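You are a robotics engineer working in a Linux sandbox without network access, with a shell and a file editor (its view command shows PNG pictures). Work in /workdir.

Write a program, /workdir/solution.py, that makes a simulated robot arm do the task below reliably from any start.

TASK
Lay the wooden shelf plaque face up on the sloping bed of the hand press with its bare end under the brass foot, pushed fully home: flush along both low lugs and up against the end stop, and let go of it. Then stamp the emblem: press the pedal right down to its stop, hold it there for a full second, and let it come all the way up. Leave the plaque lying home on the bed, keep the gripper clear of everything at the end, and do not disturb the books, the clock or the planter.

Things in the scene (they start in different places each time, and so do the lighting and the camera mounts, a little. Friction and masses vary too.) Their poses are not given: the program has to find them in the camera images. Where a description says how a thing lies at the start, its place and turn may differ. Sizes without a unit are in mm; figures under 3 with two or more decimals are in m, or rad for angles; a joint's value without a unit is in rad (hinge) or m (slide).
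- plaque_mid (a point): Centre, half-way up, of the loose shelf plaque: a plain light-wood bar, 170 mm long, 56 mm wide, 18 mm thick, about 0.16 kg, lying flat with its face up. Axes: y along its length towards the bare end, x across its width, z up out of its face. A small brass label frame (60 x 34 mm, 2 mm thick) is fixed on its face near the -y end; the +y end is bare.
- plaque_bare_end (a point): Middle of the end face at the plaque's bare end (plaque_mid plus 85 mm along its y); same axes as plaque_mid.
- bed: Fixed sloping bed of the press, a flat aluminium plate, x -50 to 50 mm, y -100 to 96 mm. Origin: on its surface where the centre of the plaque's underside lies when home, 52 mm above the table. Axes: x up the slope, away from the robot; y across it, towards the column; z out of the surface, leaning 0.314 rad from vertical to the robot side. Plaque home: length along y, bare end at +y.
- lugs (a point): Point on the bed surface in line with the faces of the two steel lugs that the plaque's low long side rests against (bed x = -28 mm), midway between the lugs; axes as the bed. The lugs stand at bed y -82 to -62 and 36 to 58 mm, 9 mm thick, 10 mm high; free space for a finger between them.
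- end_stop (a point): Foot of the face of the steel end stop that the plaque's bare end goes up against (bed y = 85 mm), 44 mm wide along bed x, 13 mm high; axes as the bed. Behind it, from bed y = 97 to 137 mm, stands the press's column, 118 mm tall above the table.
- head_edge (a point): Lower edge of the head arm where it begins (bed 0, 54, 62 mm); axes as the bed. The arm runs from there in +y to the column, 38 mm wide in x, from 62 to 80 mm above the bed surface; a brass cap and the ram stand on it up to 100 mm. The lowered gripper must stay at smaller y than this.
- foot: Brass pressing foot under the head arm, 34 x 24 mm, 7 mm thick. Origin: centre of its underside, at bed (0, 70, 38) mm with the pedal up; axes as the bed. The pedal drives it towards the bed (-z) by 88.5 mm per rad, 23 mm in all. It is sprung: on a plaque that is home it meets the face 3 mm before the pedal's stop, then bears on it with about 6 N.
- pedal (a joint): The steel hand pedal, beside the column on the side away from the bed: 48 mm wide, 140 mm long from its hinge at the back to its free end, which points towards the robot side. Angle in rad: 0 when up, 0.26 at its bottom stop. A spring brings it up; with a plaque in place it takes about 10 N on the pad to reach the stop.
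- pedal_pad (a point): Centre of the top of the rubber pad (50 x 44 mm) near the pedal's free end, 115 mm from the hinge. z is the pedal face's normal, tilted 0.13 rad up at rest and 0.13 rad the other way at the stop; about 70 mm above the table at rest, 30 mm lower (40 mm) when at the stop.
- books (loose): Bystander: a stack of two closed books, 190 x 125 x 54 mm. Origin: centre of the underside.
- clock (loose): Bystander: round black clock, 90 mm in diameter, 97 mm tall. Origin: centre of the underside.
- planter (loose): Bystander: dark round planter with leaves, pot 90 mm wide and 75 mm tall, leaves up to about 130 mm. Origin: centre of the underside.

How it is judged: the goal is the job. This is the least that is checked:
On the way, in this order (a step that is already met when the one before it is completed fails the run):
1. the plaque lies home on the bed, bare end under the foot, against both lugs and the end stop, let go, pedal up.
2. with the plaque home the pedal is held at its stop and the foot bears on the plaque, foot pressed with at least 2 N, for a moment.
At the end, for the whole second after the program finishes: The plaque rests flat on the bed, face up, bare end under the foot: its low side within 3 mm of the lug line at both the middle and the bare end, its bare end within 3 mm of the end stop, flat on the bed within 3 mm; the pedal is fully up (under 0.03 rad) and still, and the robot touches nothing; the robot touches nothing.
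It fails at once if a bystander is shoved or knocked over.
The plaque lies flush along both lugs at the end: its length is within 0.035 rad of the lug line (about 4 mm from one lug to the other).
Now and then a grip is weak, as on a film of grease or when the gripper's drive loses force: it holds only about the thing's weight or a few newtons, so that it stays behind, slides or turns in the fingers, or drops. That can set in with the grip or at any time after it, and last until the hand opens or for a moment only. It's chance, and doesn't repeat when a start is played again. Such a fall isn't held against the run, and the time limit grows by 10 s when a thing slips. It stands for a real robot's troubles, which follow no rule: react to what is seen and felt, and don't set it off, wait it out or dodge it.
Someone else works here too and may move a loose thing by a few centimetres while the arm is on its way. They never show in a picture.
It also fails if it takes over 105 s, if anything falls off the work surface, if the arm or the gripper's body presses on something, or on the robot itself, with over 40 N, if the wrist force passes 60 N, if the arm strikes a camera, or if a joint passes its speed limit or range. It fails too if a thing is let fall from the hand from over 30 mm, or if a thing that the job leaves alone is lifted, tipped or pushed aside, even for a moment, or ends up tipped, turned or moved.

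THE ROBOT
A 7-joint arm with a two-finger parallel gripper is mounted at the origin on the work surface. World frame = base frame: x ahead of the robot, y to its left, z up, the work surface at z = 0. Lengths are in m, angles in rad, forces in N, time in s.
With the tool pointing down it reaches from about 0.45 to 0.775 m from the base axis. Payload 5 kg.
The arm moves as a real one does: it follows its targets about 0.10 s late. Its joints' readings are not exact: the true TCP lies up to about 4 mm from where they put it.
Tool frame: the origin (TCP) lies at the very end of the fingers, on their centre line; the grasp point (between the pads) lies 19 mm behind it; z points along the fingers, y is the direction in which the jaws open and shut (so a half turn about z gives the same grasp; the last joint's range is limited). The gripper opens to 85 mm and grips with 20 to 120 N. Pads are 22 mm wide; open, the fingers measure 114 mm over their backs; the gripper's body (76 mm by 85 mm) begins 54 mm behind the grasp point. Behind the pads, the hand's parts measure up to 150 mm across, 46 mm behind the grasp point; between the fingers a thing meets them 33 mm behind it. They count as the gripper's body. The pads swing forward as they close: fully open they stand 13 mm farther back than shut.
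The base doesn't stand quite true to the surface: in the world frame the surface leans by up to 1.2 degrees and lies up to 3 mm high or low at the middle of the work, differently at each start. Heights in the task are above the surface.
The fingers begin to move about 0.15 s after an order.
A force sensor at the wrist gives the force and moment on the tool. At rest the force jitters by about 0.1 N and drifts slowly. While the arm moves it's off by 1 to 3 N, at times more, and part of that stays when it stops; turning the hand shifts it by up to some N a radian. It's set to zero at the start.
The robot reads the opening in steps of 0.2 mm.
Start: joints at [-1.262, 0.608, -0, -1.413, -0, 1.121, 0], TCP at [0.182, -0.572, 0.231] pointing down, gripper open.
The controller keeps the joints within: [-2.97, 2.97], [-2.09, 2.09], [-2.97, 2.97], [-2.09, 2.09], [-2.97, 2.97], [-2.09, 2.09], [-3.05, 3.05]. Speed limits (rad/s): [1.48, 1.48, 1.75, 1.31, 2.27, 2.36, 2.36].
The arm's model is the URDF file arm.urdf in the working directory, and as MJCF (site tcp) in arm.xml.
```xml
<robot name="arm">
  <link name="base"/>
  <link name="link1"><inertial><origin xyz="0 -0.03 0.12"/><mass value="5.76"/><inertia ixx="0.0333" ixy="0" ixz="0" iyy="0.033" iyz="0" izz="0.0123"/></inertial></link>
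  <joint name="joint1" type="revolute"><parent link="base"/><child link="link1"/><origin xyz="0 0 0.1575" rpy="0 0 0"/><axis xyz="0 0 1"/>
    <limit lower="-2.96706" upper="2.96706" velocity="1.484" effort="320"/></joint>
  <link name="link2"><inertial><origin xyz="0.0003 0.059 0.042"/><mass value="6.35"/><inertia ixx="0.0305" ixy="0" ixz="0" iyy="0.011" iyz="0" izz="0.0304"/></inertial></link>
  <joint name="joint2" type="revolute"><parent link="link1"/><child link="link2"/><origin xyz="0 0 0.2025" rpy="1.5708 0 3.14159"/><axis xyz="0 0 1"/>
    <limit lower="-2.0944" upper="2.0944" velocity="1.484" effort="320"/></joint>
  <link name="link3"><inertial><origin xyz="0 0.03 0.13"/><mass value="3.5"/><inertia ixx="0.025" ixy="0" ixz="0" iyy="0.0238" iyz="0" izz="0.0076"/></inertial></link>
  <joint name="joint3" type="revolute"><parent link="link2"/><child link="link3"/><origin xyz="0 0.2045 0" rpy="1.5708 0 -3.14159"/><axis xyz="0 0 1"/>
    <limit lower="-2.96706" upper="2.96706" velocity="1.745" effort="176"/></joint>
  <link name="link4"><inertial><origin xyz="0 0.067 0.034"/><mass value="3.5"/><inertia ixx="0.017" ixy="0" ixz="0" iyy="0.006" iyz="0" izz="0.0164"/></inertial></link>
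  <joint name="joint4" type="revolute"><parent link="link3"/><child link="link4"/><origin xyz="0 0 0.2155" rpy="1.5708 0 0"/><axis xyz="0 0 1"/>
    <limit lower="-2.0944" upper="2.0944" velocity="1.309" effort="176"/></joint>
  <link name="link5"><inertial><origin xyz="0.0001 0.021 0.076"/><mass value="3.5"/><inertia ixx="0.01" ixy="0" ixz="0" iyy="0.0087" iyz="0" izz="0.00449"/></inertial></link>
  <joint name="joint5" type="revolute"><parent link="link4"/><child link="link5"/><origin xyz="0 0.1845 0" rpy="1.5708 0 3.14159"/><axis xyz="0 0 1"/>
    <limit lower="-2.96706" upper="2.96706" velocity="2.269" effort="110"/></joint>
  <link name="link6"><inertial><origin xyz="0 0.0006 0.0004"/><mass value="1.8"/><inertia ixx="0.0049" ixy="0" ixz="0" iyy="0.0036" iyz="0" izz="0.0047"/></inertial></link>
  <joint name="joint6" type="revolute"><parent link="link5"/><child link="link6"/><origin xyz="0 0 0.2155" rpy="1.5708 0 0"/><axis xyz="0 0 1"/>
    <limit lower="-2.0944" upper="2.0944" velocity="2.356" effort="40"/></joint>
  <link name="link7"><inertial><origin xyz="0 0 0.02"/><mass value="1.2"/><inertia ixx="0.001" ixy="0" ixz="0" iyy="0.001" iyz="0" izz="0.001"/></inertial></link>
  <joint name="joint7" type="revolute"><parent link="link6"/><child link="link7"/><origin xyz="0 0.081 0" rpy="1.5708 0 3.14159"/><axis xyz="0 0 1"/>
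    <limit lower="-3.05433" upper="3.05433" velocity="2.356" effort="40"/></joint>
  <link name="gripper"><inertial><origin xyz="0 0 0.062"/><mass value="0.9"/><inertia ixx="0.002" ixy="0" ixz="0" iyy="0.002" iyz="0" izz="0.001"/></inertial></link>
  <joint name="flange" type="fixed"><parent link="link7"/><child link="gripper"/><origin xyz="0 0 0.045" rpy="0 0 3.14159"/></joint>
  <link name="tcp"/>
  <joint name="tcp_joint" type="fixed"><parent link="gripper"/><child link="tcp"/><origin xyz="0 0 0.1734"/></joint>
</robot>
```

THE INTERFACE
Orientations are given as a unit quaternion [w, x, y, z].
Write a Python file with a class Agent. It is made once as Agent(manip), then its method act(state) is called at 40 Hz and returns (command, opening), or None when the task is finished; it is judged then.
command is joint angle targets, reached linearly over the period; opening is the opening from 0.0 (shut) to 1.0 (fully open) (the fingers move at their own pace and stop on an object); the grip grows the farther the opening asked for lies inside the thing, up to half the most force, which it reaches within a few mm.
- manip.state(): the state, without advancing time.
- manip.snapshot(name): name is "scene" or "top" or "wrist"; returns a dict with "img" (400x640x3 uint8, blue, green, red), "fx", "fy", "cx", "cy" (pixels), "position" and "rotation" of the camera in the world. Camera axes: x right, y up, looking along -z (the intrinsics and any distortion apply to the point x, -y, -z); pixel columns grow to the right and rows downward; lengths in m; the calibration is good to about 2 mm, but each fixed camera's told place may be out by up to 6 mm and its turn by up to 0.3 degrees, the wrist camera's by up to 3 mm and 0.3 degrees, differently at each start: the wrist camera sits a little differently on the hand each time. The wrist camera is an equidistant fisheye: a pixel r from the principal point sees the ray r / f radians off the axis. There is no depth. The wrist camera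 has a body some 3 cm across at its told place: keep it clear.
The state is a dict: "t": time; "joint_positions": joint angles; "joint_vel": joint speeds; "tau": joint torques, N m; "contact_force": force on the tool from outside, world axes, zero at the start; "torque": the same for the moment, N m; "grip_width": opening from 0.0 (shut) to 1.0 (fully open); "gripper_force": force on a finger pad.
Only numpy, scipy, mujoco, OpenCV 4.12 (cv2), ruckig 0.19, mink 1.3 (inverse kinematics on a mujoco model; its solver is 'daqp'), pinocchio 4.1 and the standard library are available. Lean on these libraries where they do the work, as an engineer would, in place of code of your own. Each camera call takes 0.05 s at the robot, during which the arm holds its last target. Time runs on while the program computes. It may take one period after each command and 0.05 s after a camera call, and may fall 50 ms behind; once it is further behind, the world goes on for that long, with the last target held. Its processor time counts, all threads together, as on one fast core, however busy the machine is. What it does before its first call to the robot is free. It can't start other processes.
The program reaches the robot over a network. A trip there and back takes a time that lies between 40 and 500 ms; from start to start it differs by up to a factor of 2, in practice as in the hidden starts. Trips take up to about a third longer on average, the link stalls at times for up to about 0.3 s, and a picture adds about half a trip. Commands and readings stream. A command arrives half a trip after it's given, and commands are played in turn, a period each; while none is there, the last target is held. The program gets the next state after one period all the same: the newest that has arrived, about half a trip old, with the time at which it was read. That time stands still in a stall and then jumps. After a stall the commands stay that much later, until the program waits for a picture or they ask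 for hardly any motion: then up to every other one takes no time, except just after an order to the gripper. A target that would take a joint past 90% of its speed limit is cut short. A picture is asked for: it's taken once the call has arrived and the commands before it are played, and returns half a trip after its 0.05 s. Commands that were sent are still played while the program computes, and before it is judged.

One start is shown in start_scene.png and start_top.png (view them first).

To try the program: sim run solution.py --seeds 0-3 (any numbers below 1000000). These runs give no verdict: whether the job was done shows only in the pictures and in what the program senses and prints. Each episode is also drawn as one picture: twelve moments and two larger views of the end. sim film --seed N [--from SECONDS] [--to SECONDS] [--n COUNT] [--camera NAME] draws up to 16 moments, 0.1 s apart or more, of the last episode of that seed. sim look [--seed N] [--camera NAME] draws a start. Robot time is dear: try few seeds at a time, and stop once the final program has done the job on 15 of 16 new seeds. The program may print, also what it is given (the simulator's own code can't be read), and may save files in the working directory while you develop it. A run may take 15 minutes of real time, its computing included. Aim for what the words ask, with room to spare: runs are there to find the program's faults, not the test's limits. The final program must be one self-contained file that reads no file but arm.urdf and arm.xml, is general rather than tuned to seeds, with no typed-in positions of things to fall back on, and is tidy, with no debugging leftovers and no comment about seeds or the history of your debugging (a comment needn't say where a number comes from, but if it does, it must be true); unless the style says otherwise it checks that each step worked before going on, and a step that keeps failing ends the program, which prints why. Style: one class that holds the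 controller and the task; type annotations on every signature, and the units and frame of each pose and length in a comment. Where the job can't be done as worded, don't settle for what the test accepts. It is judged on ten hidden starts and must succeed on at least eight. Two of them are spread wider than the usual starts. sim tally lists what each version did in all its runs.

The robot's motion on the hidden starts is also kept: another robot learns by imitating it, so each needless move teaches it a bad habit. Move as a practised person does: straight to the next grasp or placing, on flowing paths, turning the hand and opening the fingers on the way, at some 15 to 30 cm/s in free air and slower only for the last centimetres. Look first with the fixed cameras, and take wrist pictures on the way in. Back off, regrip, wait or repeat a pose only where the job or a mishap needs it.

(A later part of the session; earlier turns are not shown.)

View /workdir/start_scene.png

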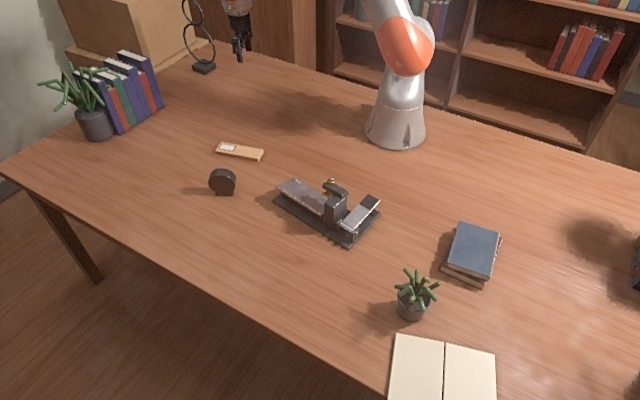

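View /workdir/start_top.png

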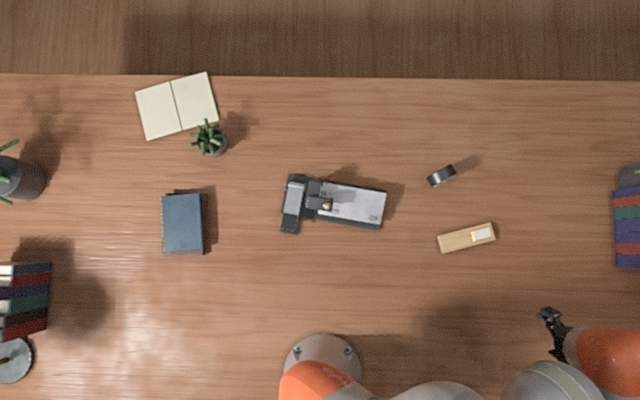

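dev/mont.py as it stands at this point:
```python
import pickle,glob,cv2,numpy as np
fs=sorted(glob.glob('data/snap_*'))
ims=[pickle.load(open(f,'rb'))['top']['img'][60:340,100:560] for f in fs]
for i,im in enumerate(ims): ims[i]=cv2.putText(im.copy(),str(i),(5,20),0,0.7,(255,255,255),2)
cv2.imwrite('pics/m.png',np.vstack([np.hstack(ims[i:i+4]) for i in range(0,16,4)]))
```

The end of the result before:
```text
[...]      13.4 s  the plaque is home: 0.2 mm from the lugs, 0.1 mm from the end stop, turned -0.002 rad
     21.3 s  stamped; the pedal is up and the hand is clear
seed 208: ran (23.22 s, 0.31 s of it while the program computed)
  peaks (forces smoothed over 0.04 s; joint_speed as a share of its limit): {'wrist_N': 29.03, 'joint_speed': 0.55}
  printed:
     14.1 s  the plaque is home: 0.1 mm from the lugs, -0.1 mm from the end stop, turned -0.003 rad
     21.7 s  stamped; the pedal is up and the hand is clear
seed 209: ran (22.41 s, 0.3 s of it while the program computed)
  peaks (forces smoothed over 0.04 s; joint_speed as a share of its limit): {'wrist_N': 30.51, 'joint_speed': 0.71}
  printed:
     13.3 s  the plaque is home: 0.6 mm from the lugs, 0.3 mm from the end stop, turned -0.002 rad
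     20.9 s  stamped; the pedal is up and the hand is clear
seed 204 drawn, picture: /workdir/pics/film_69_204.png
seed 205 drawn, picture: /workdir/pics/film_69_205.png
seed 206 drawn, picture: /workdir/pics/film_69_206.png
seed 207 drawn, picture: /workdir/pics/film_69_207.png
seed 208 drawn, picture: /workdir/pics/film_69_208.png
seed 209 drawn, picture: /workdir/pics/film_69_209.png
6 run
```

```bash
cd /workdir && sim run solution.py --seeds 210-215; sim tally | tail -5
```

```text
seed 210: ran (21.85 s, 0.43 s of it while the program computed)
  peaks (forces smoothed over 0.04 s; joint_speed as a share of its limit): {'wrist_N': 34.68, 'joint_speed': 0.43}; upsets: ['plaque was moved 23 mm at 2.5 s']
  printed:
     13.2 s  the plaque is home: 0.1 mm from the lugs, -0.4 mm from the end stop, turned -0.000 rad
     20.4 s  stamped; the pedal is up and the hand is clear
seed 211: ran (21.02 s, 0.42 s of it while the program computed)
  peaks (forces smoothed over 0.04 s; joint_speed as a share of its limit): {'wrist_N': 30.15, 'joint_speed': 0.4}; upsets: ['plaque was moved 22 mm at 2.7 s']
  printed:
     12.6 s  the plaque is home: 0.1 mm from the lugs, -0.3 mm from the end stop, turned 0.002 rad
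     19.6 s  stamped; the pedal is up and the hand is clear
seed 212: ran (20.25 s, 0.29 s of it while the program computed)
  peaks (forces smoothed over 0.04 s; joint_speed as a share of its limit): {'wrist_N': 34.45, 'joint_speed': 0.44}
  printed:
     12.1 s  the plaque is home: -0.1 mm from the lugs, -0.3 mm from the end stop, turned -0.001 rad
     18.8 s  stamped; the pedal is up and the hand is clear
seed 213: ran (20.64 s, 0.32 s of it while the program computed)
  peaks (forces smoothed over 0.04 s; joint_speed as a share of its limit): {'wrist_N': 30.78, 'joint_speed': 0.41}
  printed:
     12.3 s  the plaque is home: 0.0 mm from the lugs, -0.8 mm from the end stop, turned 0.004 rad
     19.2 s  stamped; the pedal is up and the hand is clear
seed 214: ran (23.06 s, 0.41 s of it while the program computed)
  peaks (forces smoothed over 0.04 s; joint_speed as a share of its limit): {'wrist_N': 31.23, 'joint_speed': 0.61}; upsets: ['plaque was moved 24 mm at 2.0 s']
  printed:
     13.7 s  the plaque is home: -0.3 mm from the lugs, -0.3 mm from the end stop, turned 0.003 rad
     21.6 s  stamped; the pedal is up and the hand is clear
seed 215: ran (20.93 s, 0.4 s of it while the program computed)
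  peaks (forces smoothed over 0.04 s; joint_speed as a share of its limit): {'wrist_N': 33.45, 'joint_speed': 0.36}; upsets: ['plaque was moved 25 mm at 1.7 s']
  printed:
     12.3 s  the plaque is home: 0.4 mm from the lugs, -0.4 mm from the end stop, turned 0.005 rad
     19.5 s  stamped; the pedal is up and the hand is clear
seed 210 drawn, picture: /workdir/pics/film_75_210.png
seed 211 drawn, picture: /workdir/pics/film_75_211.png
seed 212 drawn, picture: /workdir/pics/film_75_212.png
seed 213 drawn, picture: /workdir/pics/film_75_213.png
seed 214 drawn, picture: /workdir/pics/film_75_214.png
seed 215 drawn, picture: /workdir/pics/film_75_215.png
6 run
version 27, dev/dbg.py: 2 runs, on seeds 6,130; peak wrist force 33 N, highest fall 0 mm, largest shift of a thing to be left alone 0 mm
version 28, dev/f_edge.py: 1 runs, on seeds 31; peak wrist force 33 N, highest fall 25 mm, largest shift of a thing to be left alone 0 mm
version 29, dev/f_lug.py: 1 runs, on seeds 30; peak wrist force 62 N, highest fall 9 mm, largest shift of a thing to be left alone 0 mm
version 30, dev/f_lug.py: 1 runs, on seeds 30; peak wrist force 33 N, highest fall 9 mm, largest shift of a thing to be left alone 0 mm
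version 31, solution.py as it stands: 16 runs, on seeds 200-215; peak wrist force 39 N, highest fall 0 mm, largest shift of a thing to be left alone 0 mm
```

```bash
cd /workdir && python - <<'EOF'
import cv2,glob,numpy as np
ims=[]
for s in range(200,216):
    f=sorted(glob.glob(f'pics/film_*_{s}.png'))[-1];i=cv2.imread(f)[675:935,60:400].copy()
    cv2.putText(i,str(s),(270,20),0,.6,(0,255,255),2);ims.append(i)
cv2.imwrite('pics/m.png',np.vstack([np.hstack(ims[k:k+4]) for k in range(0,16,4)]))
EOF
```

View /workdir/pics/m.png

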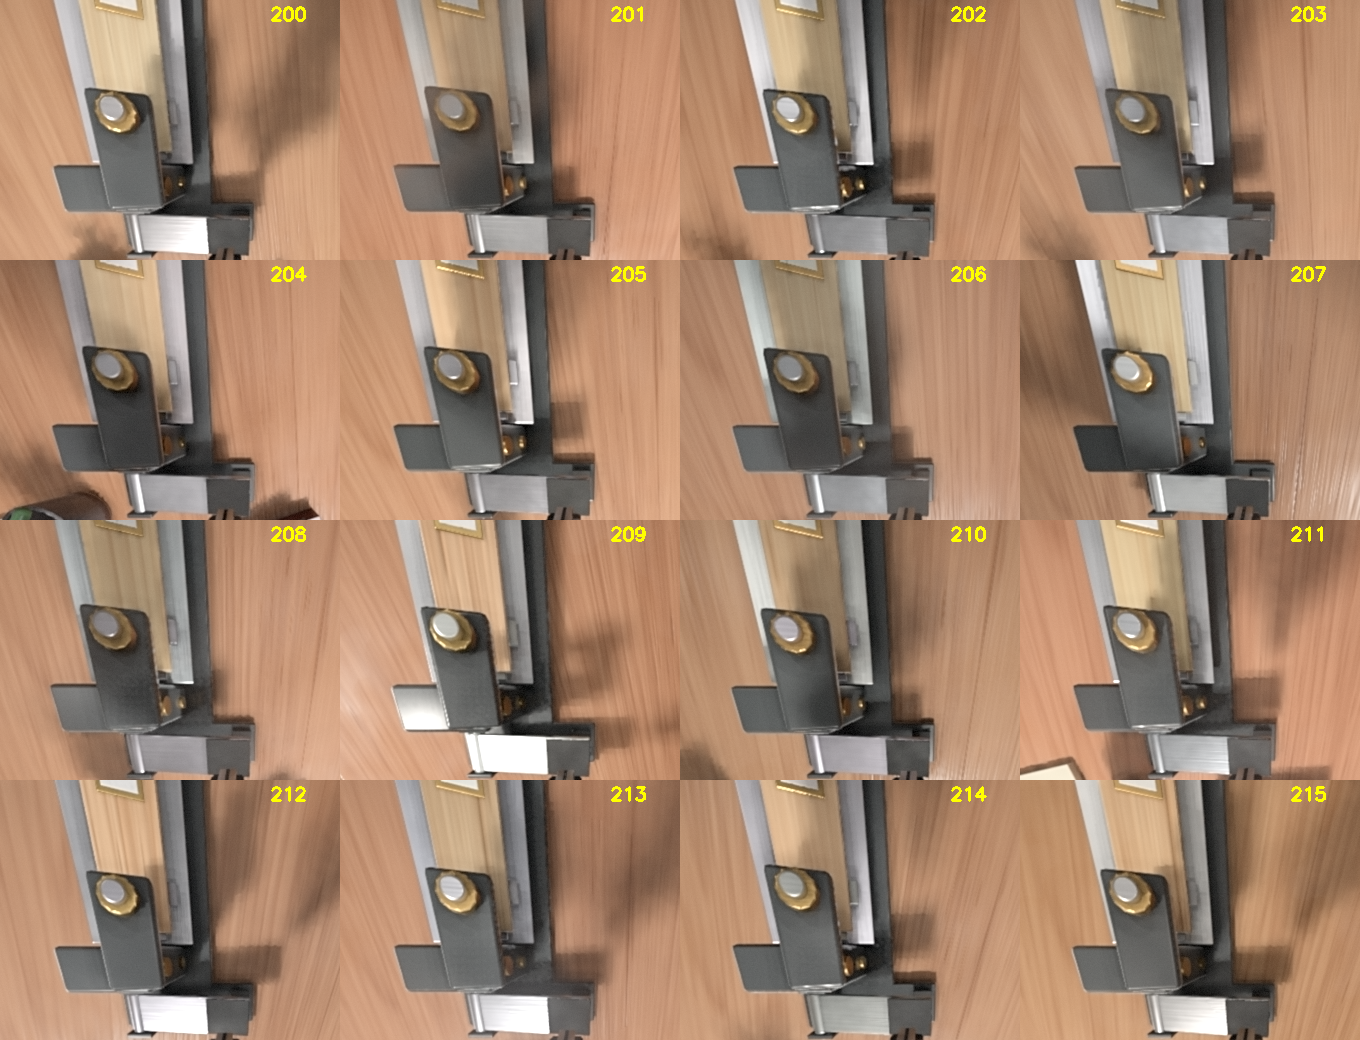

